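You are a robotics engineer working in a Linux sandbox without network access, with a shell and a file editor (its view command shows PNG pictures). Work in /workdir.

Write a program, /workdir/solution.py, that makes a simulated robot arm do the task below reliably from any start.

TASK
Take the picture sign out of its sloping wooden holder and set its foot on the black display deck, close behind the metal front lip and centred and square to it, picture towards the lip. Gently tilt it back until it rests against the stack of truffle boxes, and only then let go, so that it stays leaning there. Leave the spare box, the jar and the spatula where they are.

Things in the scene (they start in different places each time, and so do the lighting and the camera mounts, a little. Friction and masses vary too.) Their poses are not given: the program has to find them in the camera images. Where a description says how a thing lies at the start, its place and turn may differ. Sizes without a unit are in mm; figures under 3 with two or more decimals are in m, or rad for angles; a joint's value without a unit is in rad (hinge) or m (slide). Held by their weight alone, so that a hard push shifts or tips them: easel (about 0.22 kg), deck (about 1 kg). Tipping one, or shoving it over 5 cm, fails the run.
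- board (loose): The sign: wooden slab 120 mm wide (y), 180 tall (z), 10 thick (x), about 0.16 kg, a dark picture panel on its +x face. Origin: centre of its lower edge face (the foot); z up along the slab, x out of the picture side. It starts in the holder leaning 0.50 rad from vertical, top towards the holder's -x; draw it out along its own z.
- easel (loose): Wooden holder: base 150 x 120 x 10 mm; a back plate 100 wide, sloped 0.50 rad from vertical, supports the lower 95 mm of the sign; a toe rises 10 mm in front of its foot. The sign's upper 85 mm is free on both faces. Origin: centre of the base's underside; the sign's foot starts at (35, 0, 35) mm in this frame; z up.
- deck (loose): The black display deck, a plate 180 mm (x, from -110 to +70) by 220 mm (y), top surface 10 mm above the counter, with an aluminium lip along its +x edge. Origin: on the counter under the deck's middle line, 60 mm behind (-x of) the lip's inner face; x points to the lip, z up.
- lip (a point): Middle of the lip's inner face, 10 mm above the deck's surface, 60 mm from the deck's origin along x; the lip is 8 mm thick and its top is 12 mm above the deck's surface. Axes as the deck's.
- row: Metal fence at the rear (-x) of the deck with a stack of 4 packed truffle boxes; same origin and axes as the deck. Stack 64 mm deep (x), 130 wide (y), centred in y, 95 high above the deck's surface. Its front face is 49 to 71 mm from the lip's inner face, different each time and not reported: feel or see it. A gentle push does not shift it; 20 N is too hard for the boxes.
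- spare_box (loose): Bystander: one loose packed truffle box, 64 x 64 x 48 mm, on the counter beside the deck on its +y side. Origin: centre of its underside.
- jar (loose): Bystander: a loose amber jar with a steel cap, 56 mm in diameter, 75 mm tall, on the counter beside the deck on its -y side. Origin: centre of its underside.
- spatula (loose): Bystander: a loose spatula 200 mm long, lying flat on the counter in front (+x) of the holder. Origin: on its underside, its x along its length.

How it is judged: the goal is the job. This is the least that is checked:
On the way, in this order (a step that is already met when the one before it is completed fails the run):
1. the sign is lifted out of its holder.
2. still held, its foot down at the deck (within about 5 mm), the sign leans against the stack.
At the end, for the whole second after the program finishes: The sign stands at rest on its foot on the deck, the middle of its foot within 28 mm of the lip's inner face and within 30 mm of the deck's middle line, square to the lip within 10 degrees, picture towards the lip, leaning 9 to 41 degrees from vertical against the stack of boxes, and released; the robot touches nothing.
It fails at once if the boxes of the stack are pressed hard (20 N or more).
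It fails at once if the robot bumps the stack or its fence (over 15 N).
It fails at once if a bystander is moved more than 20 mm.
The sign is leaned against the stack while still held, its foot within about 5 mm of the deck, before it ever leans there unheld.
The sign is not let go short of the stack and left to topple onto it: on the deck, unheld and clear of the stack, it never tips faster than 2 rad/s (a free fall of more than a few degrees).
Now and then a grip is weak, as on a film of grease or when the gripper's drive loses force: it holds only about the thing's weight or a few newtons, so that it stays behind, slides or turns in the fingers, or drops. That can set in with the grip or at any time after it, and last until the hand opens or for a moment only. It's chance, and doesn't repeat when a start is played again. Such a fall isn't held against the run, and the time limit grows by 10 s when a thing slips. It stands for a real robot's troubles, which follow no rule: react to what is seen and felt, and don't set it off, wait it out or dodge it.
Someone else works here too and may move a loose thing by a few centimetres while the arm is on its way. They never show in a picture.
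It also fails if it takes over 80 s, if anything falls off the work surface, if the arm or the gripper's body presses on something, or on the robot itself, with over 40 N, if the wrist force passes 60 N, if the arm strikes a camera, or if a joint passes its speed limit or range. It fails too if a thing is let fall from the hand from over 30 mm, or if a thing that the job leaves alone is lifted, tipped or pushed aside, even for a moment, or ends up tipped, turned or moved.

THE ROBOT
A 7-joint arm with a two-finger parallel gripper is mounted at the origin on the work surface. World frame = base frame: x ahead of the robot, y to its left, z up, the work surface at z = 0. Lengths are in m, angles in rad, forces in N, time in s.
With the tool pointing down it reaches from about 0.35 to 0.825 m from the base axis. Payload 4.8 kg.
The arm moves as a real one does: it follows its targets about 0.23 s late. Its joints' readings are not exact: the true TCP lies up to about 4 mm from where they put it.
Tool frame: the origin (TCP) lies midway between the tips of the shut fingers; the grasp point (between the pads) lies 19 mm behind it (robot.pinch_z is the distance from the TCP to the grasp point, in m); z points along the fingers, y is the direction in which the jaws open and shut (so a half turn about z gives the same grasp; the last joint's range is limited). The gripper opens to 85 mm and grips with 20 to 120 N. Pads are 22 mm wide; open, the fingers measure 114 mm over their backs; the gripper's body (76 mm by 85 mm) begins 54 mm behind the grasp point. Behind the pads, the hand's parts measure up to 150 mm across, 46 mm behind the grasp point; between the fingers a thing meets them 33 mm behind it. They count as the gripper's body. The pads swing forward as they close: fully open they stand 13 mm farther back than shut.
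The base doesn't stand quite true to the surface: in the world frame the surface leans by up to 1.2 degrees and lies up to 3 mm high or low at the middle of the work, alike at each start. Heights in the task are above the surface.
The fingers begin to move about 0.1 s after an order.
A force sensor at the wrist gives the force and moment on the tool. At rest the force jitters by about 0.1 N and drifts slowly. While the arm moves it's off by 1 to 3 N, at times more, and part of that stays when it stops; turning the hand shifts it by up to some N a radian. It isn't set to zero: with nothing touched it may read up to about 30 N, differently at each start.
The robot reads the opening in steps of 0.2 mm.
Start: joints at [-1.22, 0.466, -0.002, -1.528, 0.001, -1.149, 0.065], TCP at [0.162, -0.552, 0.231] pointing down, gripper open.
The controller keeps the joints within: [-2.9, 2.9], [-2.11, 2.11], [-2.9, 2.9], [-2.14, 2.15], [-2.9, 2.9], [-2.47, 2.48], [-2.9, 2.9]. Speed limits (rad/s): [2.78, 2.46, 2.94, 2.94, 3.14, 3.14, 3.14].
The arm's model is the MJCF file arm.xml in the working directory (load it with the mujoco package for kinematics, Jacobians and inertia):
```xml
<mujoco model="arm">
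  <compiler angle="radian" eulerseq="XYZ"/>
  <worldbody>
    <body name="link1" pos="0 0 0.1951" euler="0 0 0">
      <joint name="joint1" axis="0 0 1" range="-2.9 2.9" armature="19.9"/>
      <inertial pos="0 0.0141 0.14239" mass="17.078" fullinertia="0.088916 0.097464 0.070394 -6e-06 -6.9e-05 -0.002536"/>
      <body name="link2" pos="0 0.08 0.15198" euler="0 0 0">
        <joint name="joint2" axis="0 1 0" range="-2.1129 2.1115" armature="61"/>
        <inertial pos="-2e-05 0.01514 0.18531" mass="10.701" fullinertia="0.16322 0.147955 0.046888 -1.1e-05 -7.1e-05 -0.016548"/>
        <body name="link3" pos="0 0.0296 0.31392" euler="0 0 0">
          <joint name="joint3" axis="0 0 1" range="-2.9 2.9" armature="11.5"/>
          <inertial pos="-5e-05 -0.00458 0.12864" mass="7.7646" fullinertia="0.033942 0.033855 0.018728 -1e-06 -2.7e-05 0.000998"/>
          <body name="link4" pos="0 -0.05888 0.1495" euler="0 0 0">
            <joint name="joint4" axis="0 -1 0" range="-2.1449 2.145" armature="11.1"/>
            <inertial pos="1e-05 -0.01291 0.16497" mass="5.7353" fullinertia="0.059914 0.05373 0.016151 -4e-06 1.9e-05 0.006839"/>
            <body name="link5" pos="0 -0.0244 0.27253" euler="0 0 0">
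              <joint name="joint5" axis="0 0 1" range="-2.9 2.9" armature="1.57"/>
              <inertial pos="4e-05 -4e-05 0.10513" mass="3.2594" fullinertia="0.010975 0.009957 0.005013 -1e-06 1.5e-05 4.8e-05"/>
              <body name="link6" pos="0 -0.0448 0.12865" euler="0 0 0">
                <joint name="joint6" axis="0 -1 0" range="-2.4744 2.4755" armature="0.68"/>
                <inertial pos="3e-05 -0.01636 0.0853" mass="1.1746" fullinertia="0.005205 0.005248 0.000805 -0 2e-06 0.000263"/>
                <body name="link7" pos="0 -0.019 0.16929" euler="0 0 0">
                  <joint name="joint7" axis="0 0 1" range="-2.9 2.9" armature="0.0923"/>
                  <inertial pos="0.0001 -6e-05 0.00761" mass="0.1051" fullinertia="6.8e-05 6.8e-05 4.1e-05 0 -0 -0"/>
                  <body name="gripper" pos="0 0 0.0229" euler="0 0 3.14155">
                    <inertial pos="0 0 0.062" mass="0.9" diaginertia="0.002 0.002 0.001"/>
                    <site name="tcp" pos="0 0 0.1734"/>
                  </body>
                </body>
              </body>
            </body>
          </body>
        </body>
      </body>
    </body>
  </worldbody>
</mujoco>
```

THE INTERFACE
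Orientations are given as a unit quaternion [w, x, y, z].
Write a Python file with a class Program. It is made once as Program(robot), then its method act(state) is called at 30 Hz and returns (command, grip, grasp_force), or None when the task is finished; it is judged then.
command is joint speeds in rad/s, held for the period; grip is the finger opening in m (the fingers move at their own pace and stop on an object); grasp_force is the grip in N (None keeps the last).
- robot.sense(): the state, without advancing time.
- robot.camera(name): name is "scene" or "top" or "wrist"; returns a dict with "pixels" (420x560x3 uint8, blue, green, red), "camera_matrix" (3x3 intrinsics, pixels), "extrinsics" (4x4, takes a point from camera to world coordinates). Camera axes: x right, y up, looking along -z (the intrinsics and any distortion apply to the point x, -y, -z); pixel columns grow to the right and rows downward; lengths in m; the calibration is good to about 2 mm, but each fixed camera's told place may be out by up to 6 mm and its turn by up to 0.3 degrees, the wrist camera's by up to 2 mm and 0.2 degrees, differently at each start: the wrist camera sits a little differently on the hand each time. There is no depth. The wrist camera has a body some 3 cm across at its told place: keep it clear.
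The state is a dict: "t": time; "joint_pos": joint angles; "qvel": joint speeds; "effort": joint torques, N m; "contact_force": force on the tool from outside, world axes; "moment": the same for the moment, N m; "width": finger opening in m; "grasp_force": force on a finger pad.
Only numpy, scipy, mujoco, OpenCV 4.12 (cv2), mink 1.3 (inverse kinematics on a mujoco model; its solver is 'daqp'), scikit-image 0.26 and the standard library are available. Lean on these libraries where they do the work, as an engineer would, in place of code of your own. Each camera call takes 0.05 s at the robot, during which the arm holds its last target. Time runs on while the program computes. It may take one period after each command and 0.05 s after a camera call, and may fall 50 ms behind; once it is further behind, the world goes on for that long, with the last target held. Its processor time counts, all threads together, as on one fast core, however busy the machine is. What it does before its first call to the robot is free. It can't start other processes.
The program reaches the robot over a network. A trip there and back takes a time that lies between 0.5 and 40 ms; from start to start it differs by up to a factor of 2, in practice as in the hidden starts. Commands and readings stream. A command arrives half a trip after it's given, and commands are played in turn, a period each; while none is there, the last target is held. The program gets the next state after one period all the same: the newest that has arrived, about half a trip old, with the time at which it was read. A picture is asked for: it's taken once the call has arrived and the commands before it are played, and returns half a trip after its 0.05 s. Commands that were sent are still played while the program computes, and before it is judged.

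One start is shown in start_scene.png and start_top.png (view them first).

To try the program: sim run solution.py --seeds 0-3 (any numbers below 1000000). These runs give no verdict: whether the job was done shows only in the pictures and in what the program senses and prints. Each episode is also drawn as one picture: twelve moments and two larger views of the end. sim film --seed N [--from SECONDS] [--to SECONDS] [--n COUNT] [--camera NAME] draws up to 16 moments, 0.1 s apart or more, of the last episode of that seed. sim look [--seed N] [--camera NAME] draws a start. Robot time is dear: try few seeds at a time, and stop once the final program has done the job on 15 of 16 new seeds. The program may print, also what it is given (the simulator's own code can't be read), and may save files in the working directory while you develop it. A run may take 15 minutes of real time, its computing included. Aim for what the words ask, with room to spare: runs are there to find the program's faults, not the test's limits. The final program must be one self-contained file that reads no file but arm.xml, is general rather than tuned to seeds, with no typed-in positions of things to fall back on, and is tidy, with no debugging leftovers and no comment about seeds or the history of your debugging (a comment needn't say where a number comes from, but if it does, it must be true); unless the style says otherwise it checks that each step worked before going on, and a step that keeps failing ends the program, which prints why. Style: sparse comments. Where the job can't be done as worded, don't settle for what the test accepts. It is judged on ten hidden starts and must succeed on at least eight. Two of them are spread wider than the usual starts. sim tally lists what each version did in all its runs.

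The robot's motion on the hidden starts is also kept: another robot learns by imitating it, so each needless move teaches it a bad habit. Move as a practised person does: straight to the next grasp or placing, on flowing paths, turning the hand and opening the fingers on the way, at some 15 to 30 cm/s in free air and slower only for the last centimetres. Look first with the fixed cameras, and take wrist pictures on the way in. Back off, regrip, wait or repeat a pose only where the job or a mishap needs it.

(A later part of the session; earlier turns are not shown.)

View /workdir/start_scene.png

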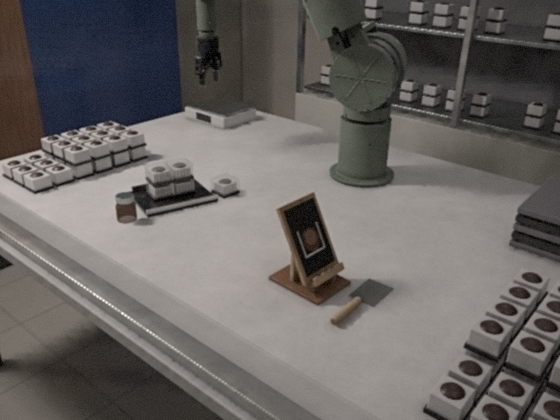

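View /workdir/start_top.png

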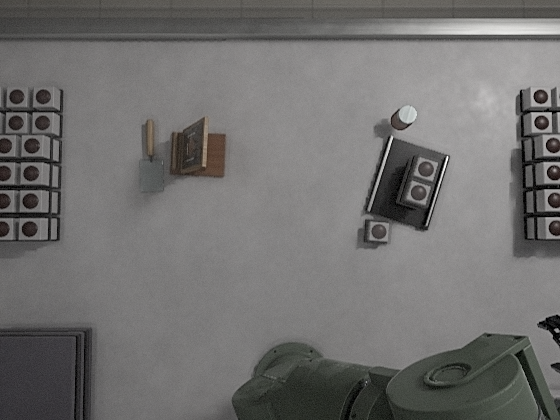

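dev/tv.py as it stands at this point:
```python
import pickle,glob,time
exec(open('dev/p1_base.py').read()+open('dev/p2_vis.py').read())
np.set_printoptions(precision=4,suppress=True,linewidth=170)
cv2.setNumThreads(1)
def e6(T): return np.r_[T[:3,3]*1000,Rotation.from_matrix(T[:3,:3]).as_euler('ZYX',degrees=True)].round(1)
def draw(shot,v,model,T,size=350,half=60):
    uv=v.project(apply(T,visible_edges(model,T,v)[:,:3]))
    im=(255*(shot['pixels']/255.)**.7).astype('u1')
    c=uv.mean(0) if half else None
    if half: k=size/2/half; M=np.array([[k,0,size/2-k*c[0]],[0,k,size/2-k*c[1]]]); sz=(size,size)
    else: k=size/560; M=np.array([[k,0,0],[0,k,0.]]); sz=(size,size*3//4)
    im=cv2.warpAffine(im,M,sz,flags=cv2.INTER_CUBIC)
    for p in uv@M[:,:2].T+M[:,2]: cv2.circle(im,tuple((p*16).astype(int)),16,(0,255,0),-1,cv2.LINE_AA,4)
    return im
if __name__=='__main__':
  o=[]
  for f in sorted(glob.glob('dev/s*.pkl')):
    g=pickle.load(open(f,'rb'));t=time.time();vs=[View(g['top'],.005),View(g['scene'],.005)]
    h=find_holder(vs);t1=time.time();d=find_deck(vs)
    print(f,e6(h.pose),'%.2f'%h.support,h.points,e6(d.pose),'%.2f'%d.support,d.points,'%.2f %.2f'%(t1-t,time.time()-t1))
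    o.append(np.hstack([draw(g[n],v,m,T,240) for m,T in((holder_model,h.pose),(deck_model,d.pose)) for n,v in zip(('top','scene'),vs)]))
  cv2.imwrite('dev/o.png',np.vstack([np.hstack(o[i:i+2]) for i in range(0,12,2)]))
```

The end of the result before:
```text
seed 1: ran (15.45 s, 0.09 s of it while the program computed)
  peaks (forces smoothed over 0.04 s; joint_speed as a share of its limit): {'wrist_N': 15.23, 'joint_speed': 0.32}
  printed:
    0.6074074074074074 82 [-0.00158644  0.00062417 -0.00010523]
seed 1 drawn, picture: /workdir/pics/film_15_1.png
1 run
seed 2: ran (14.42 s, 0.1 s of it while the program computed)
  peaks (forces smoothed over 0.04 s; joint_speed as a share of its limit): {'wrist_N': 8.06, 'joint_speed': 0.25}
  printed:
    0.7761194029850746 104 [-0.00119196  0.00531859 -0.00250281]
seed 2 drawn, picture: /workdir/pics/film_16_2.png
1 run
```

```bash
cd /workdir; cat > dev/t2.py <<'E'
import sys;sys.path.insert(0,'dev')
from tv import *
for s in (1,2):
    r=pickle.load(open(f'dev/r{s}.pkl','rb'));H,D,H2=r['notes']
    o=[];k=0
    for i,n,d in r['pics']:
        if n!='wrist':continue
        v=View(d,.001)
        o.append(draw(d,v,*((holder_model,H2) if k<6 else (deck_model,D)),560,0));k+=1
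    cv2.imwrite(f'dev/o{s}.png',np.vstack([np.hstack(o[i:i+3]) for i in range(0,12,3)]))
E
python dev/t2.py; python -c "import matplotlib"
```

View /workdir/dev/o1.png

View /workdir/dev/o2.png

View /workdir/pics/film_15_1.png

```text
Traceback (most recent call last):
  File "<string>", line 1, in <module>
    import matplotlib
ModuleNotFoundError: No module named 'matplotlib'
```

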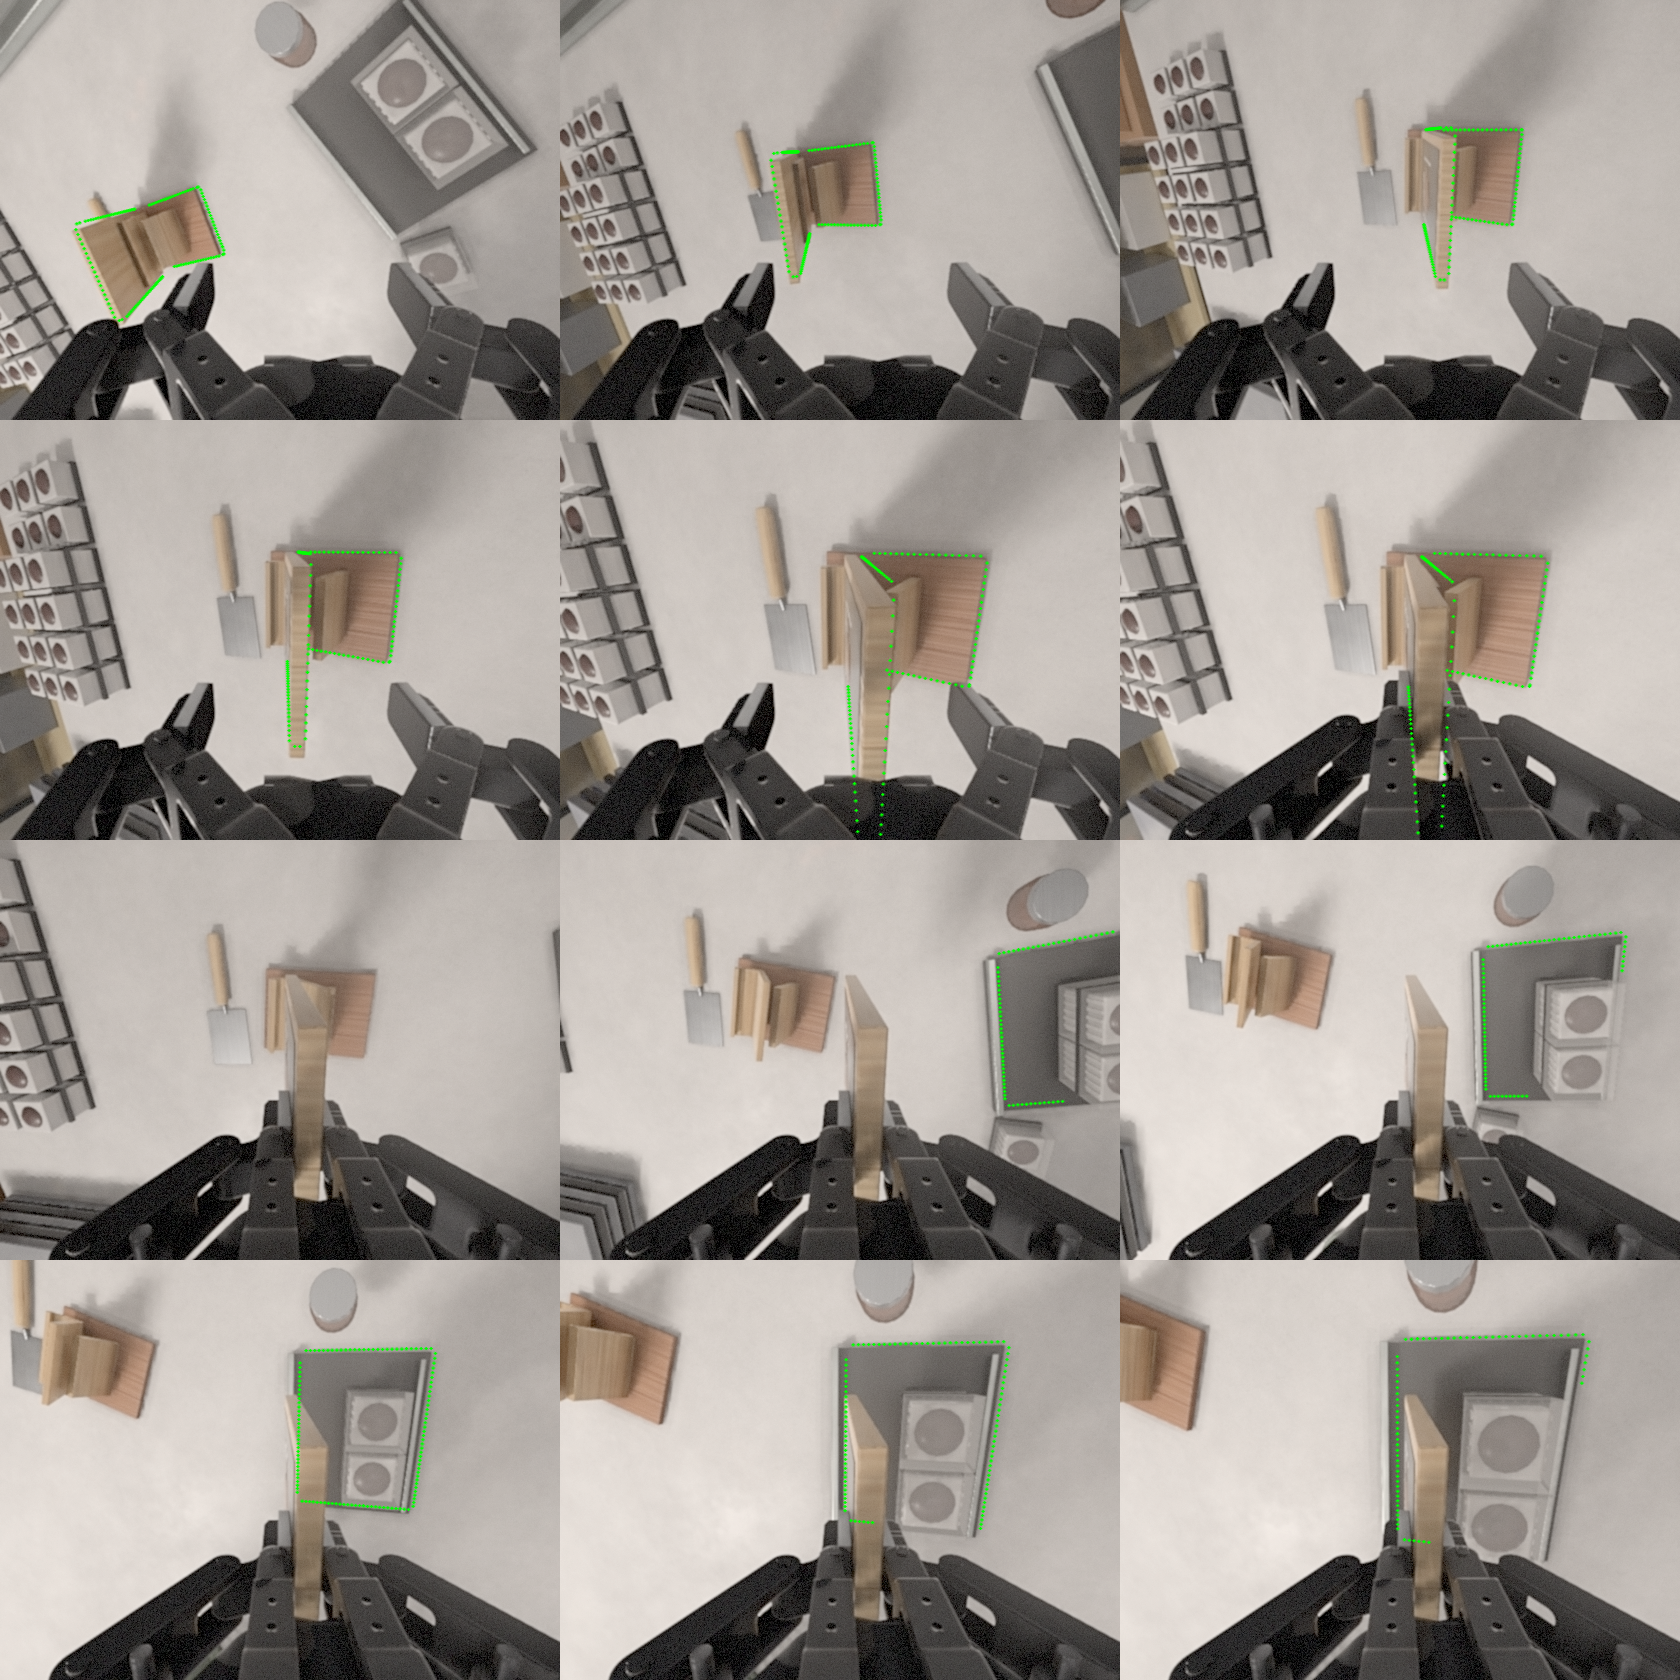

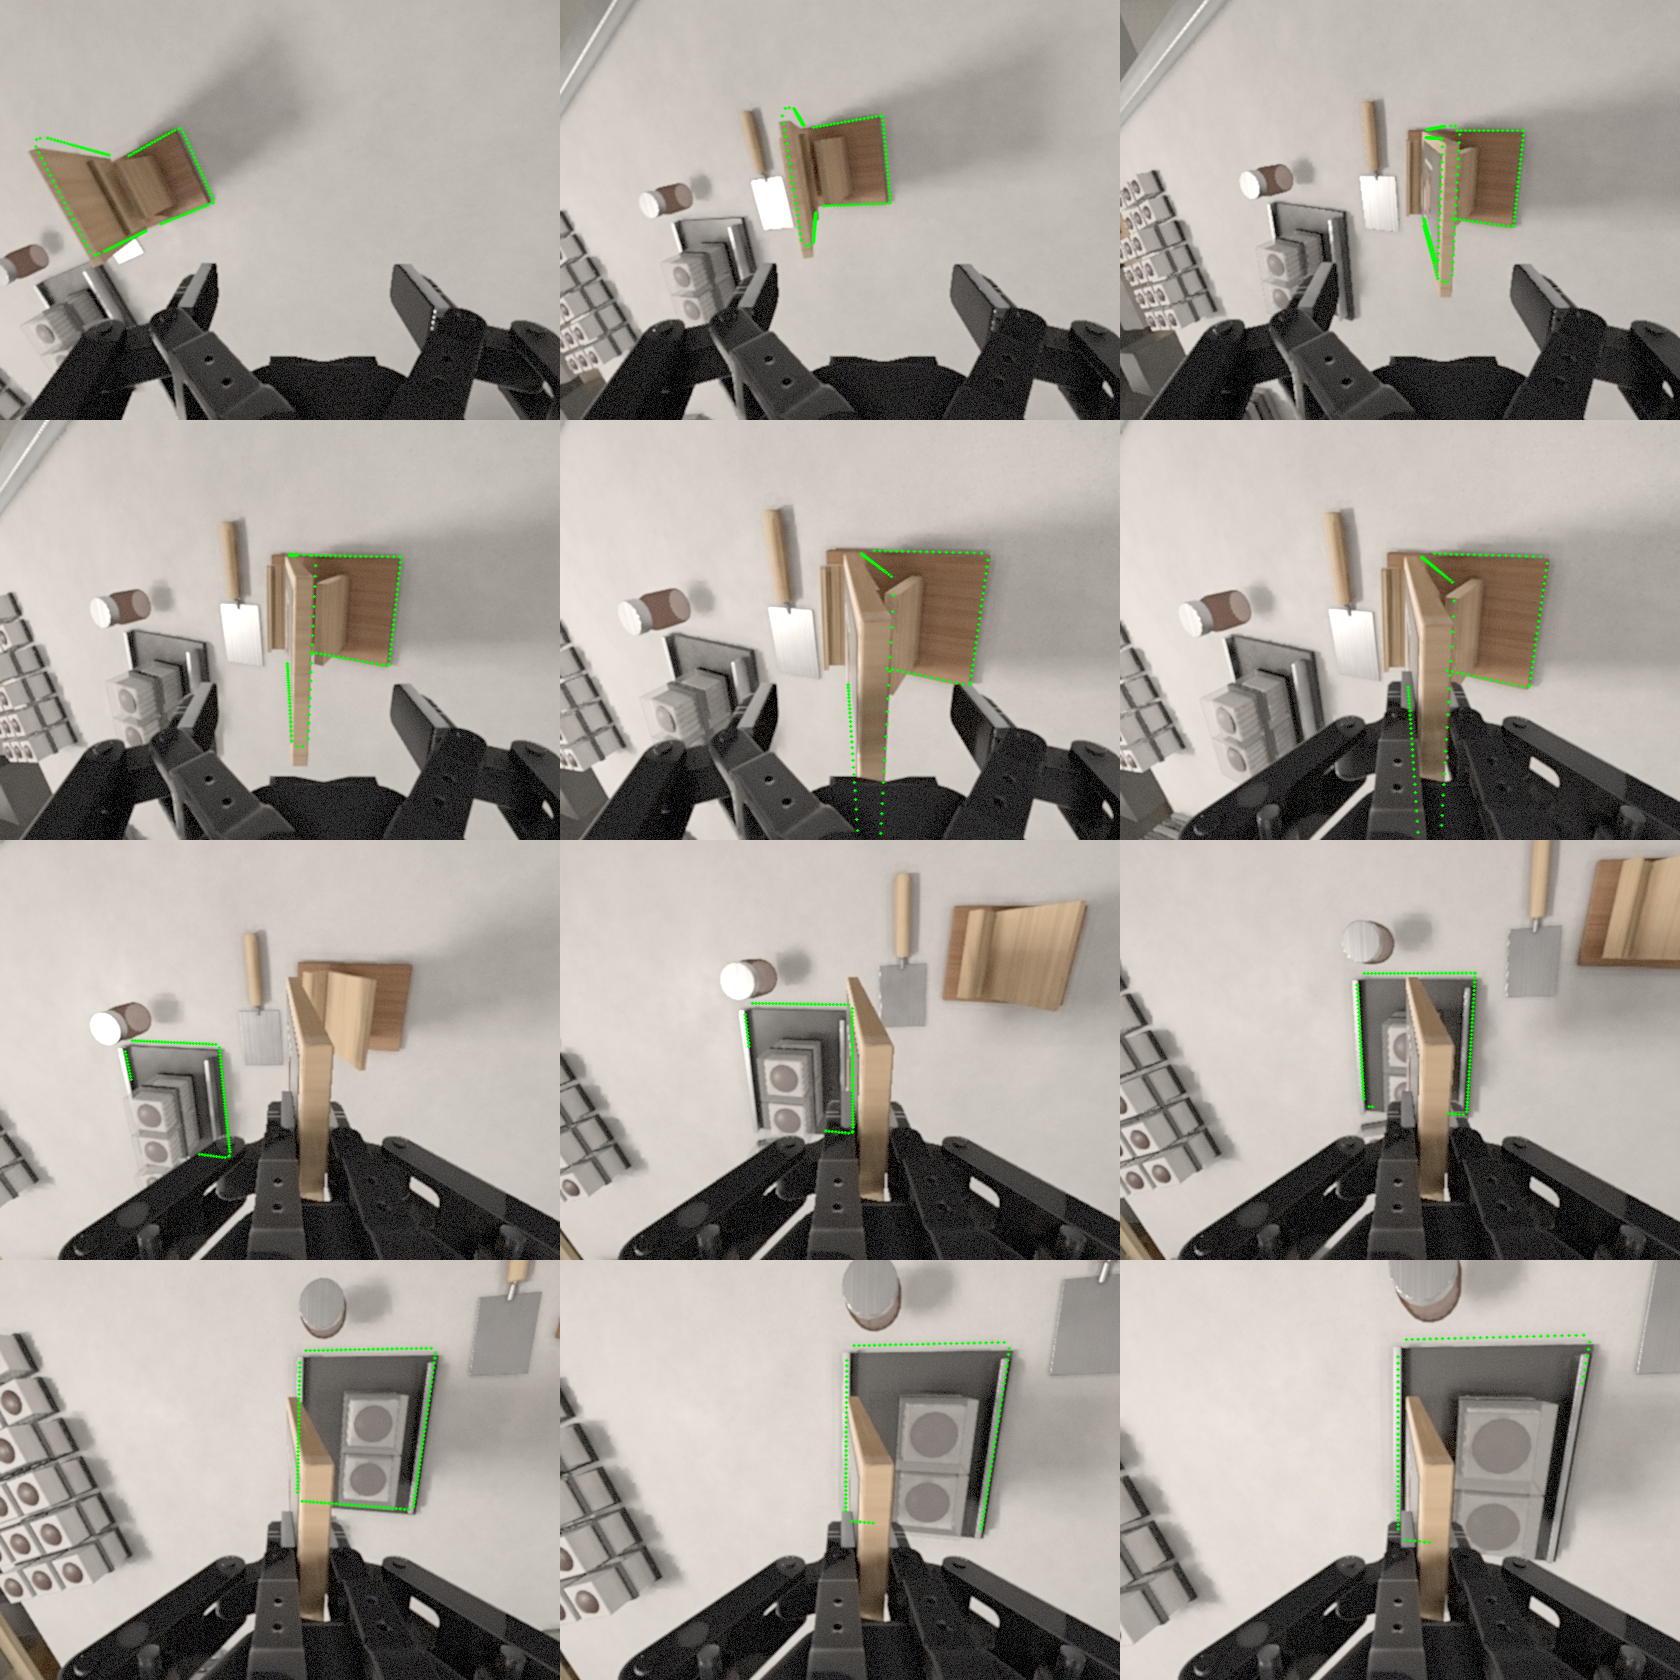

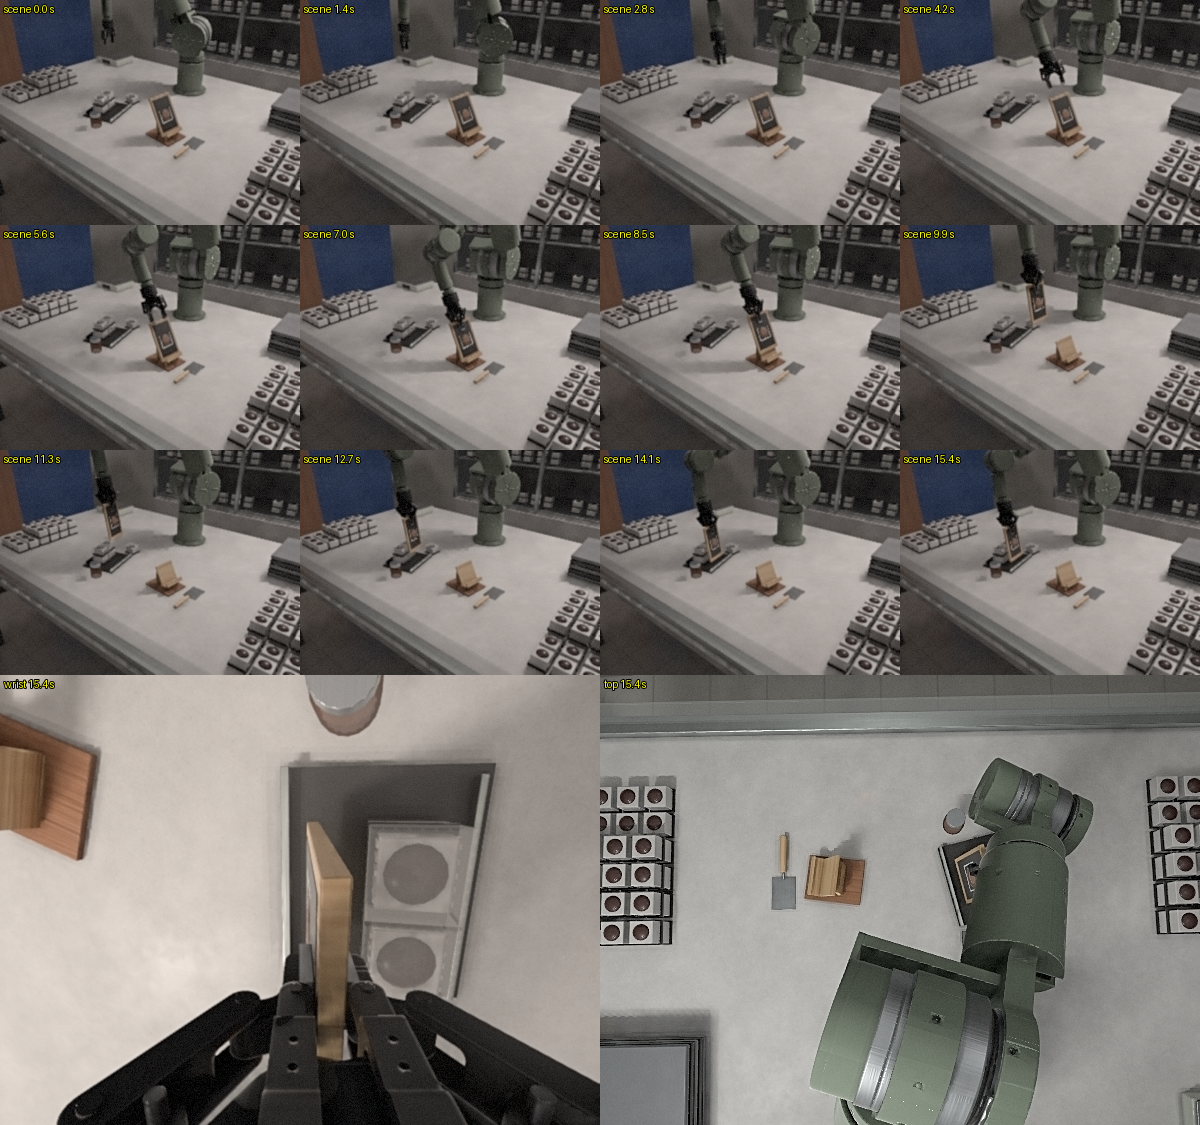

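```bash
cd /workdir; cat > dev/t3.py <<'E'
import sys;sys.path.insert(0,'dev')
from tv import *
exec(open('dev/p3_arm.py').read())
A=Arm()
for s in (1,2):
    r=pickle.load(open(f'dev/r{s}.pkl','rb'));H,D,H2=r['notes']
    W=[(i,d) for i,n,d in r['pics'] if n=='wrist']
    print('fixed',e6(H),e6(H@SIGN_IN_HOLDER@pose((0,0,.18))))
    for k in ([0],[1],[2],[3],[0,1,2],[0,1,2,3]):
        f=finish(fit_edges(holder_model,[View(W[j][1],.0005) for j in k],H,np.array([.01,.01,.005,.012,.012,.03]),(.02,.012,.006,.003)))
        print(k,e6(f.pose),e6(f.pose@SIGN_IN_HOLDER@pose((0,0,.18))),round(f.support,2))
    print('fixed',e6(D))
    for k in ([0],[7],[8],[9],[10],[11]):
        f=finish(fit_edges(deck_model,[View(W[j][1],.0005) for j in k],D,np.array([.01,.01,.005,.012,.012,.03]),(.012,.006,.003)))
        print(k,e6(f.pose),round(f.support,2))
    if s==1:
      for i,l in enumerate(r['log']):
        if i%6==0 or 170<i<240 and i%2==0:
            T=A.tool(l['joint_pos']);Tt=A.tool(l['qt'])
            print(i,'%.2f'%l['t'],(T[:3,3]*1e3).round(1),((Tt-T)[:3,3]*1e3).round(1),l['contact_force'].round(1),l['moment'].round(2),'%.1f %.1f cpu%.0f'%(l['width']*1e3,l['grasp_force'],l['cpu']*1e3))
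E
python dev/t3.py
```

```text
fixed [548.9 215.4  -2.6  82.5  -0.   -0.6] [540.1 164.7 190.4  82.8 -28.7  -0.7]
[0] [550.5 219.4  -0.2  82.3   0.4  -0.6] [541.8 170.  193.   82.6 -28.3  -0.7] 0.96
[1] [548.6 216.8  -2.3  82.2   0.9  -0.7] [539.6 169.1 191.4  82.6 -27.8  -0.8] 0.85
[2] [548.8 214.    2.3  82.8   0.5   0.9] [545.5 164.3 195.7  82.3 -28.2   1. ] 0.75
[3] [548.3 213.5  -2.9  83.2   1.2   1.7] [548.5 165.9 191.   82.3 -27.4   2. ] 0.8
[0, 1, 2] [549.5 215.7   1.5  82.2   0.4  -0.7] [540.5 166.4 194.7  82.5 -28.3  -0.8] 0.81
[0, 1, 2, 3] [549.4 215.    1.9  82.4   0.4  -0.2] [542.  165.6 195.2  82.5 -28.3  -0.3] 0.75
fixed [ 545.  -162.9   -4.7  103.9    0.6   -0.7]
[0] [ 542.4 -155.7    5.9  104.     0.7   -0.6] 0.97
[7] [ 543.2 -156.8    8.1  104.1    0.6   -0.3] 0.99
[8] [ 540.2 -158.2    2.8  103.8    0.6   -0.4] 0.99
[9] [ 539.7 -157.5    3.7  104.     0.7   -0.6] 0.85
[10] [ 539.7 -156.9    6.   103.9    0.7   -0.5] 0.88
[11] [ 540.4 -156.1    4.6  103.4    0.6   -0.9] 0.86
0 0.00 [ 161.5 -551.4  230.6] [0. 0. 0.] [ 0.9 -6.1 -2.7] [ 0.02 -0.02  0.02] 85.4 0.0 cpu158
6 0.39 [ 161.5 -551.4  230.6] [13.9  9.7  1.1] [ 0.8 -6.1 -2.8] [ 0.01 -0.02  0.02] 85.0 0.0 cpu0
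12 0.59 [ 169.2 -548.3  234. ] [49.1 38.5  1.1] [-0.  -6.5 -2.5] [-0.07  0.07  0.02] 85.0 0.0 cpu0
18 0.79 [ 208.  -519.   235.7] [55.1 46.   3.2] [ 0.7 -5.8 -3. ] [0.01 0.02 0.02] 85.0 0.0 cpu0
24 0.99 [ 252.5 -484.3  241.5] [51.9 49.3  1. ] [ 1.3 -6.4 -2. ] [-0.01  0.04  0.01] 85.0 0.0 cpu0
30 1.19 [ 294.4 -446.6  245. ] [47.7 51.   1. ] [ 0.5 -5.9 -3.5] [-0.02  0.04 -0.02] 85.0 0.0 cpu1
36 1.39 [ 333.  -407.4  248.2] [43.4 52.5  1.1] [ 2.3 -4.9 -3.1] [-0.03  0.08 -0.03] 85.0 0.0 cpu0
42 1.59 [ 368.2 -367.   251.5] [39.1 54.1  1. ] [-0.  -3.7 -4. ] [-0.04  0.09 -0.03] 85.0 0.0 cpu1
48 1.79 [ 400.2 -325.5  254.7] [34.6 56.   0.9] [-0.4 -4.5 -1.9] [-0.07  0.12 -0.02] 85.0 0.0 cpu0
54 1.99 [ 429.  -282.6  257.7] [30.  58.   0.7] [ 0.8 -5.5 -2.7] [-0.1   0.11 -0.03] 85.0 0.0 cpu0
60 2.19 [ 454.7 -238.3  260.6] [25.4 60.2  0.6] [ 2.8 -3.6 -3.6] [-0.13  0.13 -0.04] 85.0 0.0 cpu0
66 2.39 [ 477.  -192.4  263.3] [20.8 62.5  0.5] [ 2.1 -4.9 -1.4] [-0.15  0.12 -0.05] 85.0 0.0 cpu0
72 2.59 [ 496.  -144.7  265.9] [16.3 64.6  0.4] [ 1.5 -4.2 -2.6] [-0.19  0.13 -0.06] 85.0 0.0 cpu0
78 2.84 [513.7 -82.1 268.4] [10.  53.7  0.2] [ 2.2 -5.7 -2.5] [-0.2   0.12 -0.06] 85.0 0.0 cpu0
84 3.04 [521.4 -38.8 270.3] [10.5 64.   0.5] [ 1.  -6.9 -3.2] [-0.26  0.13 -0.06] 85.0 0.0 cpu1
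90 3.24 [527.5  10.9 272.9] [ 9.3 69.8  0. ] [ 1.3 -4.6 -4.6] [-0.26  0.14 -0.06] 85.0 0.0 cpu0
96 3.49 [533.7  79.5 275.6] [ 4.8 55.4 -2.5] [ 1.1 -5.7 -4. ] [-0.27  0.13 -0.08] 85.0 0.0 cpu1
102 3.69 [533.6 125.  275.6] [  4.9  32.1 -20.2] [-0.1 -5.6 -3.6] [-0.32  0.13 -0.06] 85.0 0.0 cpu0
108 3.94 [540.4 154.8 258.9] [ -1.7   1.9 -33. ] [ 0.3 -5.4 -4.6] [-0.32  0.08 -0.09] 85.0 0.0 cpu1
114 4.14 [541.4 155.8 232.3] [ -2.6   0.4 -24.5] [ 2.  -4.6 -2.2] [-0.34  0.08 -0.08] 85.0 0.0 cpu0
120 4.34 [538.8 155.9 212.6] [ 0.1  0.2 -6.5] [ 1.3 -5.4 -2.6] [-0.34  0.09 -0.07] 85.0 0.0 cpu0
126 4.54 [539.7 155.7 208.2] [-0.8  0.5 -2.1] [ 1.5 -5.4 -2.5] [-0.35  0.09 -0.09] 85.0 0.0 cpu0
132 4.74 [539.8 155.7 207.8] [-1.   0.5 -1.7] [ 1.5 -5.3 -2.6] [-0.36  0.1  -0.08] 85.0 0.0 cpu0
138 4.99 [539.6 156.3 207.7] [-0.7 -0.  -1.7] [ 1.3 -5.4 -2.3] [-0.35  0.09 -0.09] 85.0 0.0 cpu0
144 5.19 [539.5 156.2 206.7] [ 0.6  3.8 -7.3] [ 1.3 -5.2 -1.9] [-0.34  0.08 -0.07] 85.0 0.0 cpu0
150 5.39 [539.9 158.5 201.7] [  3.3  10.6 -18.6] [ 0.7 -5.6 -2.9] [-0.34  0.09 -0.07] 85.0 0.0 cpu0
156 5.59 [538.7 165.6 185.1] [  7.8  13.2 -19.2] [ 1.3 -4.7 -3.1] [-0.36  0.08 -0.08] 85.0 0.0 cpu0
162 5.79 [543.9 175.1 168.4] [  4.6   9.8 -13.4] [ 1.4 -4.9 -3.2] [-0.32  0.05 -0.09] 85.0 0.0 cpu0
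168 5.99 [547.3 182.5 156.9] [ 1.5  3.  -2.9] [ 0.5 -5.7 -2.7] [-0.35  0.05 -0.08] 85.0 0.0 cpu0
172 6.12 [548.3 184.5 154.8] [ 0.5  1.  -0.9] [ 1.4 -4.9 -2.9] [-0.34  0.06 -0.07] 85.0 0.0 cpu0
174 6.19 [548.8 184.9 155. ] [-0.1  0.6 -1. ] [ 1.2 -4.9 -2.8] [-0.33  0.05 -0.09] 85.0 0.0 cpu0
176 6.26 [549.2 185.1 155.1] [-0.4  0.5 -1.2] [ 1.2 -5.  -2.5] [-0.34  0.04 -0.07] 85.0 0.0 cpu0
178 6.38 [549.4 185.2 155.2] [-0.7  0.3 -1.3] [ 0.9 -5.1 -2.7] [-0.34  0.05 -0.09] 85.0 0.0 cpu0
180 6.44 [549.5 185.3 155.3] [-0.7  0.3 -1.3] [ 1.1 -5.1 -2.7] [-0.33  0.06 -0.07] 85.0 0.0 cpu1
182 6.51 [549.5 185.3 155.3] [-0.8  0.2 -1.3] [ 1.2 -5.2 -2.7] [-0.33  0.06 -0.09] 77.2 0.0 cpu0
184 6.58 [549.5 185.4 155.3] [-0.8  0.1 -1.4] [ 1.  -5.  -2.6] [-0.33  0.06 -0.08] 68.2 0.0 cpu0
186 6.64 [549.5 185.4 155.3] [-0.8  0.1 -1.4] [ 1.1 -5.2 -2.6] [-0.34  0.06 -0.07] 58.6 0.0 cpu0
188 6.71 [549.5 185.5 155.3] [-0.8  0.  -1.4] [ 1.1 -5.2 -2.5] [-0.34  0.05 -0.08] 48.6 0.0 cpu0
190 6.78 [549.5 185.5 155.3] [-0.8  0.  -1.4] [ 1.2 -5.1 -2.6] [-0.34  0.07 -0.08] 38.2 0.0 cpu0
192 6.84 [549.5 185.5 155.3] [-0.8  0.  -1.4] [ 1.1 -5.1 -2.7] [-0.34  0.06 -0.07] 27.7 0.0 cpu0
194 6.91 [549.5 185.5 155.2] [-0.8 -0.  -1.3] [ 1.1 -5.1 -2.8] [-0.34  0.06 -0.07] 17.1 0.0 cpu0
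196 6.97 [549.4 185.5 155. ] [-0.7 -0.  -1. ] [ 1.4 -7.7  5. ] [ 0.13 -0.05 -0.13] 9.5 41.9 cpu0
198 7.04 [549.4 185.5 154.8] [-0.7  0.  -0.9] [ 1.5 -9.   9.9] [ 0.55 -0.02 -0.1 ] 9.5 42.4 cpu0
200 7.11 [549.4 185.5 154.8] [-0.7  0.  -0.9] [  1.3 -10.   11.9] [ 0.57 -0.01 -0.11] 9.5 42.7 cpu0
202 7.17 [549.4 185.5 154.8] [-0.7  0.  -0.9] [  1.3 -10.1  11.8] [ 0.57 -0.03 -0.09] 9.5 42.7 cpu0
204 7.24 [549.4 185.5 154.8] [-0.7  0.  -0.9] [  1.3 -10.1  11.8] [ 0.56 -0.02 -0.09] 9.5 42.7 cpu0
206 7.31 [549.4 185.5 154.8] [-0.7  0.  -0.9] [  1.3 -10.1  11.9] [ 0.57 -0.01 -0.09] 9.5 42.7 cpu0
208 7.38 [549.4 185.5 154.8] [-0.7  0.  -0.9] [  1.3 -10.1  11.8] [ 0.56  0.   -0.11] 9.5 42.7 cpu0
210 7.44 [549.4 185.5 154.8] [-0.7  0.  -0.9] [  1.2 -10.2  11.9] [ 0.57 -0.02 -0.11] 9.5 42.7 cpu0
212 7.51 [549.4 185.5 154.8] [-0.7  0.  -0.9] [  1.2 -10.2  11.9] [ 0.57 -0.01 -0.1 ] 9.5 42.7 cpu1
214 7.58 [549.4 185.5 154.8] [-0.7  0.  -0.9] [  1.3 -10.1  11.8] [ 0.59 -0.02 -0.08] 9.5 42.7 cpu0
216 7.64 [549.4 185.5 154.8] [-0.7  0.  -0.8] [  1.2 -10.2  11.8] [ 0.57 -0.02 -0.11] 9.5 42.7 cpu5
218 7.77 [549.4 185.5 154.8] [-0.7 -0.2 -0.4] [  1.3 -10.1  11.8] [ 0.57 -0.02 -0.1 ] 9.5 42.7 cpu0
220 7.83 [549.4 185.5 154.8] [-0.8 -1.   1.1] [  1.3 -10.1  11.8] [ 0.59 -0.01 -0.1 ] 9.5 42.7 cpu0
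222 7.90 [549.4 185.5 154.8] [-0.9 -2.5  4. ] [ 0.7 -9.7 10.6] [ 0.53  0.06 -0.08] 9.5 42.7 cpu0
224 7.97 [549.7 185.6 154.9] [-1.3 -4.9  8.3] [ 0.3 -4.6 -0.3] [0.26 0.34 0.1 ] 9.5 40.9 cpu0
226 8.03 [549.9 185.6 155. ] [-1.7 -7.8 13.7] [ 0.5 -4.5 -2.6] [-0.05  0.25  0.03] 9.5 40.7 cpu0
228 8.10 [549.6 185.8 155.5] [ -1.6 -11.   19.2] [ 1.5 -5.6 -4.9] [-0.69  0.03 -0.08] 9.5 40.4 cpu1
230 8.17 [547.8 186.4 157.6] [  0.  -14.5  22.6] [ 1.5 -5.2 -5.5] [-0.6   0.11 -0.05] 9.5 40.4 cpu0
232 8.23 [547.  184.8 161.7] [  0.6 -15.1  23.2] [ 0.8 -4.  -6. ] [-0.55  0.08 -0.06] 9.5 40.4 cpu0
234 8.30 [547.3 181.1 167.5] [  0.4 -11.7  22.7] [ 0.4 -4.2 -4.4] [-0.61  0.09 -0.08] 9.5 40.4 cpu0
236 8.37 [548.1 177.4 174.6] [-0.1 -5.9 22.9] [ 0.8 -5.3 -4.2] [-0.6   0.05 -0.09] 9.5 40.4 cpu0
238 8.43 [548.8 174.4 181.8] [-0.3  1.7 26. ] [ 1.7 -5.5 -4.6] [-0.59  0.05 -0.08] 9.5 40.4 cpu0
240 8.50 [549.3 172.  188.4] [ 0.  10.8 32.6] [ 1.4 -6.1 -5.4] [-0.63  0.05 -0.1 ] 9.5 40.5 cpu1
246 8.70 [549.6 175.3 213. ] [ 2.2 31.  52.3] [ 1.5 -6.3 -6.7] [-0.61  0.06 -0.06] 9.5 40.5 cpu1
252 8.90 [551.7 196.5 254.8] [ 0.9  7.8 37.8] [ 0.2 -5.7 -6.6] [-0.34  0.06 -0.07] 9.5 40.4 cpu0
258 9.10 [554.9 201.8 287.4] [ -4.5 -42.3   7.4] [ 1.4 -4.1 -4.1] [-0.13  0.02 -0.07] 9.5 40.4 cpu0
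264 9.35 [555.6 165.1 298.3] [ -7.6 -55.7  -4.3] [ 1.  -5.5 -4.2] [-0.23  0.   -0.07] 9.5 40.4 cpu0
270 9.55 [554.7 123.3 300.2] [ -8.9 -63.9  -6.8] [ 1.9 -3.6 -4.1] [-0.23  0.04 -0.07] 9.5 40.5 cpu0
276 9.75 [552.4  73.9 299.6] [ -9.  -64.4  -7. ] [ 1.3 -4.5 -3.7] [-0.23  0.02 -0.07] 9.5 40.4 cpu0
282 10.00 [548.4  14.  299.4] [ -7.3 -54.5  -7.6] [ 2.5 -4.2 -5. ] [-0.27  0.   -0.07] 9.5 40.4 cpu0
288 10.20 [541.7 -28.5 298.3] [ -3.  -62.   -7.2] [ 1.1 -3.8 -3.2] [-0.21  0.05 -0.06] 9.5 40.4 cpu0
294 10.45 [539.5 -86.3 296.9] [ -2.5 -46.1  -6.4] [ 1.3 -5.  -3. ] [-0.28 -0.01 -0.08] 9.5 40.4 cpu0
300 10.65 [ 537.4 -122.2  295.9] [ -0.9 -20.3  -5.6] [ 1.6 -5.5 -5.5] [-0.31 -0.02 -0.07] 9.5 40.4 cpu0
306 10.85 [ 536.7 -140.   294. ] [-0.2 -2.6 -3.7] [ 0.8 -4.3 -4.2] [-0.3   0.02 -0.07] 9.5 40.4 cpu0
312 11.05 [ 536.9 -141.1  291.8] [-0.4 -1.5 -1.5] [ 1.2 -4.4 -4.6] [-0.25 -0.02 -0.08] 9.5 40.4 cpu0
318 11.25 [ 537.  -141.9  291.6] [-0.5 -0.7 -1.3] [ 1.5 -4.6 -4.7] [-0.24 -0.01 -0.09] 9.5 40.4 cpu0
324 11.60 [ 536.8 -142.6  291. ] [-0.2 -0.2 -3.9] [ 1.3 -4.6 -4.8] [-0.24 -0.02 -0.07] 9.5 40.4 cpu0
330 11.80 [ 536.8 -142.8  290.1] [  0.5  -2.  -24.6] [ 0.2 -4.  -4.5] [-0.21  0.16 -0.04] 9.5 40.4 cpu0
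336 12.00 [ 541.  -145.7  274.8] [ -2.6  -1.7 -38.5] [ 2.6 -5.6 -4.8] [-0.23 -0.02 -0.09] 9.5 40.4 cpu0
342 12.20 [ 537.9 -147.7  243.8] [  1.   -1.1 -22.6] [ 1.1 -3.9 -4.1] [-0.27 -0.01 -0.08] 9.5 40.4 cpu1
348 12.40 [ 537.7 -149.8  224.4] [ 1.2  0.9 -4. ] [ 1.4 -5.3 -4.7] [-0.3  -0.03 -0.07] 9.5 40.4 cpu0
354 12.60 [ 539.1 -149.5  221.5] [-0.2  0.6 -1.1] [ 1.2 -4.3 -4.3] [-0.25 -0.03 -0.08] 9.5 40.4 cpu0
360 12.85 [ 539.3 -149.2  221. ] [-0.4  0.3 -0.8] [ 1.2 -4.3 -4.4] [-0.24 -0.04 -0.07] 9.5 40.4 cpu0
366 13.05 [ 539.5 -149.2  220.7] [ -0.5   0.2 -10.1] [ 1.  -4.4 -4.3] [-0.24 -0.03 -0.07] 9.5 40.4 cpu1
372 13.25 [ 540.8 -149.6  216. ] [ -1.5   0.4 -28.8] [ 2.2 -3.7 -3.7] [-0.25 -0.01 -0.05] 9.5 40.4 cpu0
378 13.45 [ 540.1 -149.3  194.9] [ -0.6  -0.  -23. ] [ 0.7 -5.7 -4.3] [-0.24 -0.02 -0.09] 9.5 40.4 cpu0
384 13.65 [ 538.5 -148.7  174.2] [ 1.1 -0.6 -3.8] [ 1.8 -4.6 -5.9] [-0.26 -0.04 -0.08] 9.5 40.4 cpu0
390 13.85 [ 539.5 -149.5  170.7] [ 0.   0.2 -0.3] [ 1.6 -4.3 -5.3] [-0.26 -0.02 -0.08] 9.5 40.4 cpu0
396 14.05 [ 539.8 -149.7  170.4] [-0.2  0.4  0.1] [ 1.3 -4.5 -4.9] [-0.25 -0.02 -0.07] 9.5 40.4 cpu5
fixed [ 549.7 -147.5   -2.5   68.     0.1   -0.4] [ 529.4 -194.1  190.6   68.2  -28.5   -0.4]
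[0] [ 547.9 -143.    -0.8   68.1    0.2   -0.4] [ 527.8 -189.4  192.3   68.4  -28.4   -0.5] 1.0
[1] [ 545.8 -145.7    1.8   68.4    0.4   -0.6] [ 525.7 -191.3  195.1   68.7  -28.2   -0.6] 0.99
[2] [ 545.1 -147.7    4.1   68.3    0.     0.4] [ 527.5 -195.9  197.    68.1  -28.6    0.5] 0.69
[3] [ 544.3 -146.6   -4.5   68.8    0.7    2.8] [ 535.4 -195.8  188.8   67.3  -27.9    3.2] 0.79
[0, 1, 2] [ 545.8 -146.     2.1   68.2    0.1   -0.5] [ 525.2 -192.7  195.2   68.4  -28.6   -0.6] 0.87
[0, 1, 2, 3] [ 545.4 -146.5    2.    68.3    0.2   -0.5] [ 525.1 -192.9  195.1   68.5  -28.5   -0.6] 0.83
fixed [488.9 206.8  -0.4  69.5   0.2  -1. ]
[0] [484.4 206.2   5.   69.9  -0.8  -1.4] 0.59
[7] [481.4 198.5  15.2  70.    0.   -1.6] 0.68
[8] [481.7 207.    4.   69.3   0.3  -1. ] 0.95
[9] [483.7 215.4  -1.8  69.5   0.1  -0.8] 0.74
[10] [483.8 208.9 -20.   69.5  -0.2  -1. ] 0.8
[11] [483.8 208.9 -14.6  69.4  -0.1  -0.7] 0.88
```

```bash
cd /workdir; cat > dev/t4.py <<'E'
import sys;sys.path.insert(0,'dev')
from tv import *
o=[]
for s,k,box in((1,0,(280,0,540,260)),(1,8,(330,70,560,300)),(1,9,(260,60,460,260)),(2,8,(190,100,400,310)),(2,10,(260,70,480,290)),(2,11,(240,70,500,330))):
    r=pickle.load(open(f'dev/r{s}.pkl','rb'))
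    d=[d for i,n,d in r['pics'] if n=='wrist'][k]
    x0,y0,x1,y1=box
    o.append(cv2.resize(d['pixels'][y0:y1,x0:x1],(640,640),interpolation=cv2.INTER_CUBIC))
cv2.imwrite('dev/o.png',(255*(np.vstack([np.hstack(o[:3]),np.hstack(o[3:])])/190.).clip(0,1)**.9).astype('u1'))
E
python dev/t4.py
```

View /workdir/dev/o.png

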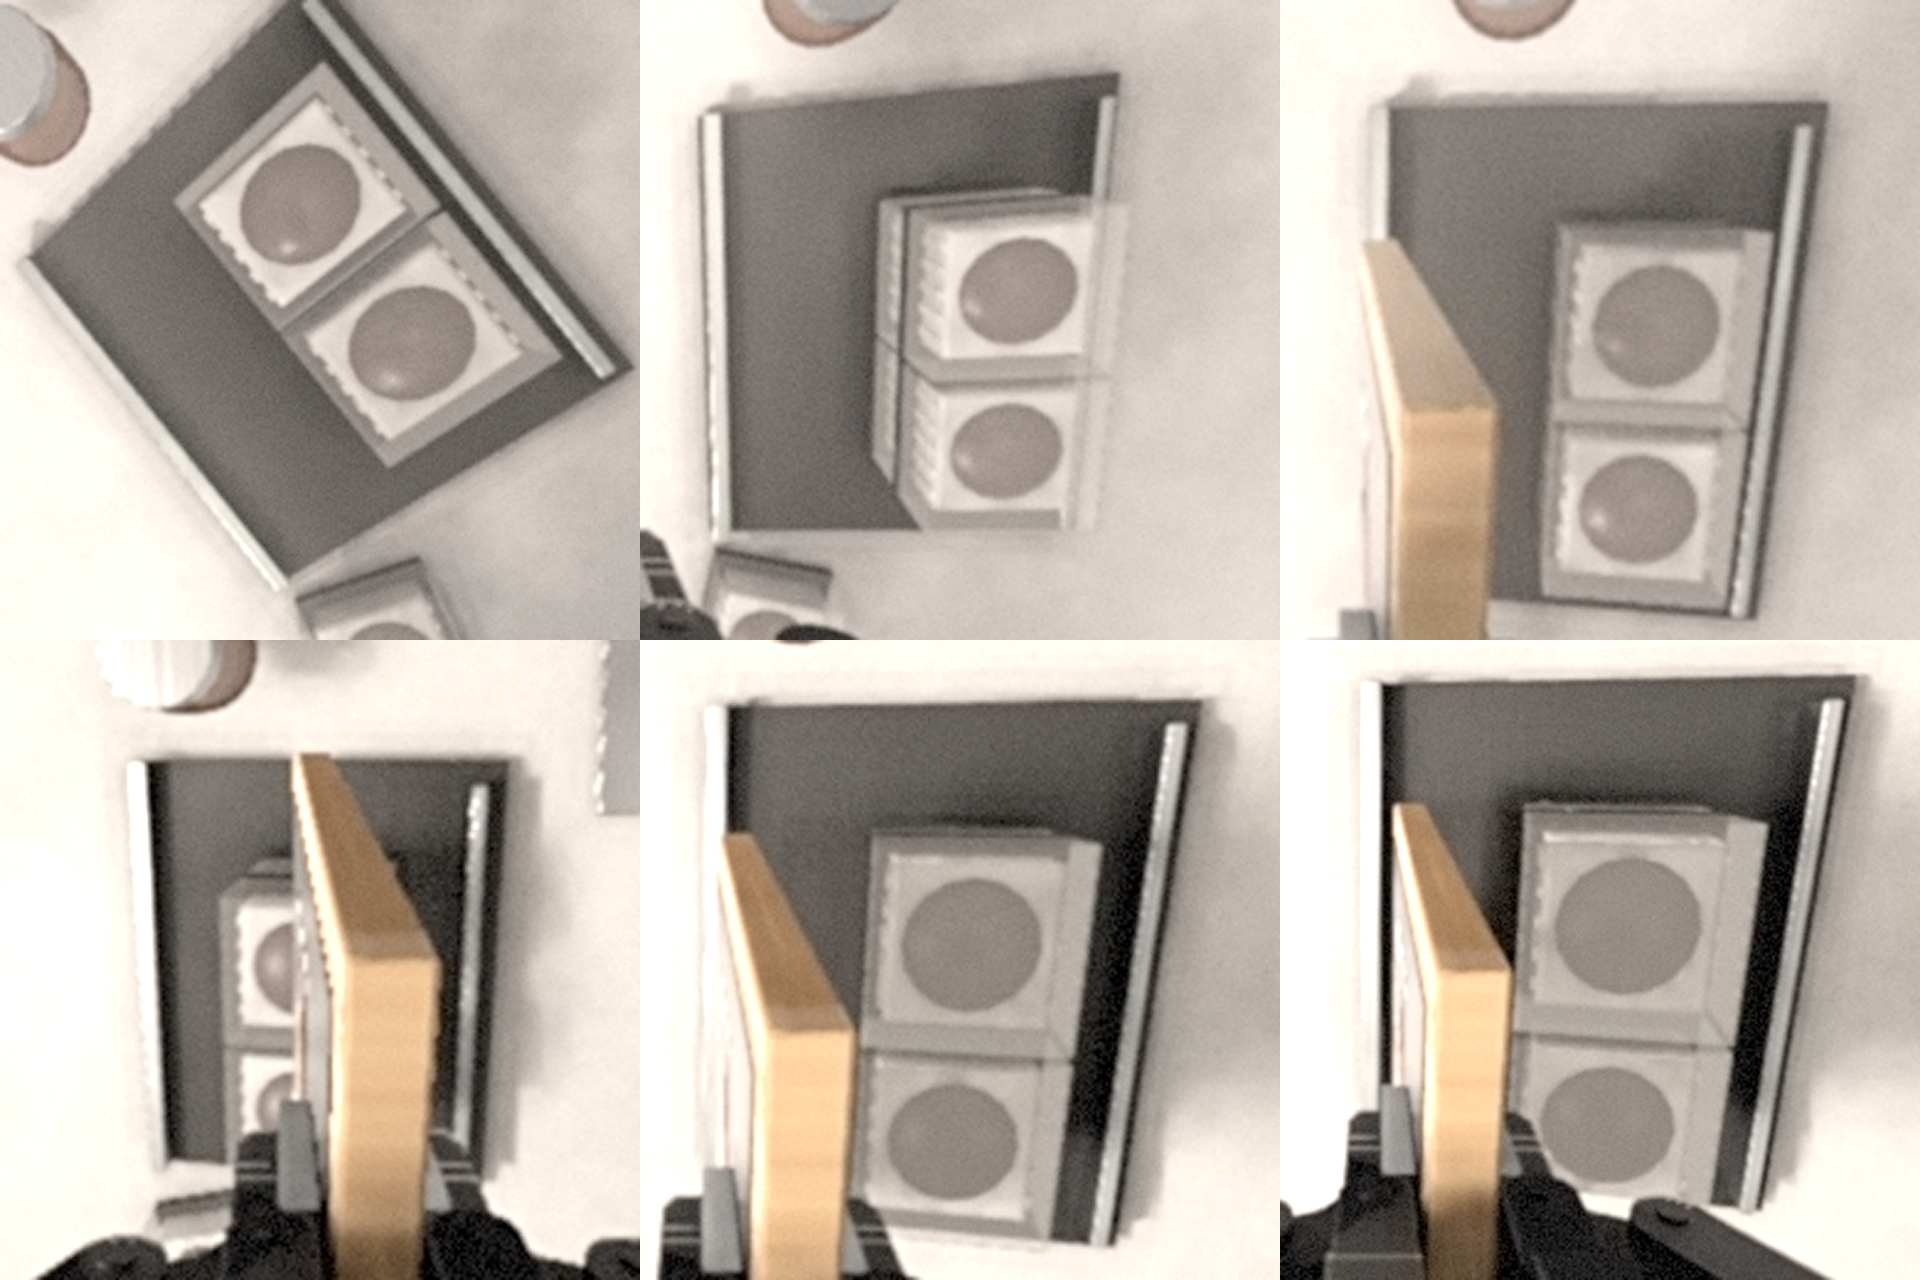

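```bash
cd /workdir; cat > dev/t5.py <<'E'
import sys;sys.path.insert(0,'dev')
from tv import *
def dm(eye):
    r,s=deck_model(eye);return r,s
acc={}
xs=np.arange(-.115,-.08,.001);zs=np.arange(.01,.06,.003)
def add(v,T,key):
    f=finish(fit_edges(dm,[v],T,np.array([.01,.01,.003,.003,.003,.02]),(.008,.004,.003)));T=f.pose
    for nm,xs_ in(('f',xs),('l',np.arange(.05,.075,.001))):
      M=np.array([[sample(v.linear,v.project(apply(T,np.array([[x,y,z] for y in np.arange(-.098,-.074,.002)])))[None])[0,:,0].mean() for x in xs_] for z in zs])
      acc.setdefault(nm+key,[]).append(M)
    acc.setdefault('e'+key,[]).append(apply(inv(T),v.centre))
r=pickle.load(open('dev/r1.pkl','rb'));W=[d for i,n,d in r['pics'] if n=='wrist']
D=r['notes'][1];D=pose((-.004,.006,.009))@D
for k in(0,8,10):
    v=View(W[k],.0005);add(v,D,str(k));M=acc['f%d'%k][0]
    print(k,acc['e%d'%k],'fence peak x per z',[(round(z*1e3),round(xs[m.argmax()]*1e3)) for z,m in zip(zs,M)])
    print((M[7]*100).astype(int));print((acc['l%d'%k][0][4]*100).astype(int))
# panel
P=[]
for f in sorted(glob.glob('dev/s*.pkl')):
    g=pickle.load(open(f,'rb'));vs=[View(g['top'],.005),View(g['scene'],.005)]
    h=find_holder(vs);T=finish(fit_edges(holder_model,vs[1:],h.pose,ON_COUNTER)).pose@SIGN_IN_HOLDER
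    y,z=np.meshgrid(np.arange(-.07,.0701,.001),np.arange(.19,-.0101,-.001))
    P.append(sample(g['scene']['pixels'],vs[1].project(apply(T,np.stack([y*0+.005,y,z],-1)))))
P=np.mean(P,0);cv2.imwrite('dev/o.png',cv2.resize(P,None,fx=3,fy=3)*1.5)
print((P[40:50,:30,2]-P[40:50,:30,0]).mean(0).astype(int),(P[40:50,::-1,2]-P[40:50,::-1,0]).mean(0)[:30].astype(int),(P[:30,50:90,2]-P[:30,50:90,0]).mean(1).astype(int),sep='\n')
E
python dev/t5.py
```

```text
0 [array([-0.0199, -0.0148,  0.4013])] fence peak x per z [(10, -102), (13, -101), (16, -100), (19, -100), (22, -99), (25, -98), (28, -98), (31, -97), (34, -97), (37, -96), (40, -96), (43, -115), (46, -115), (49, -115), (52, -115), (55, -115), (58, -115)]
[63 62 60 58 56 53 51 48 45 41 35 31 30 31 36 48 60 66 67 64 54 37 27 24 25 27 28 30 32 33 33 33 34 34 35]
[40 40 40 39 37 37 38 44 55 69 80 86 87 87 86 85 86 87 90 92 94 95 96 97 97]
8 [array([ 0.0858, -0.1043,  0.4378])] fence peak x per z [(10, -105), (13, -115), (16, -115), (19, -115), (22, -115), (25, -115), (28, -115), (31, -115), (34, -115), (37, -113), (40, -112), (43, -110), (46, -109), (49, -107), (52, -106), (55, -104), (58, -103)]
[73 73 73 72 72 71 70 69 68 68 67 66 65 63 61 58 55 56 61 66 68 63 51 36 27 23 23 23 23 23 24 25 26 27 27]
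[45 44 43 41 40 39 38 38 39 45 58 73 85 92 94 93 90 84 74 65 63 68 76 82 85]
10 [array([-0.0093, -0.0786,  0.3575])] fence peak x per z [(10, -102), (13, -102), (16, -101), (19, -100), (22, -99), (25, -98), (28, -98), (31, -97), (34, -96), (37, -95), (40, -94), (43, -94), (46, -93), (49, -115), (52, -114), (55, -113), (58, -115)]
[72 72 71 70 69 68 67 66 63 60 56 47 37 31 34 46 62 72 76 74 63 45 29 23 23 24 25 27 28 29 30 30 30 31 31]
[39 39 38 37 37 36 36 42 56 73 84 89 90 90 89 88 88 89 90 91 92 93 94 95 95]
[21 22 24 25 27 28 29 31 32 32 33 33 33 32 32 30 29 27 25 23 21 19 17 15 13 12 10  9  8  7]
[14 14 14 15 16 16 17 18 19 20 21 22 23 24 24 24 24 24 24 23 22 21 19 18 16 15 14 12 11 10]
[13 13 14 14 16 17 18 20 22 24 26 28 30 31 32 33 33 32 32 30 28 26 24 21 19 16 14 12 10  9]
[ WARN:0@1.443] global loadsave.cpp:1063 imwrite_ Unsupported depth image for selected encoder is fallbacked to CV_8U.
```

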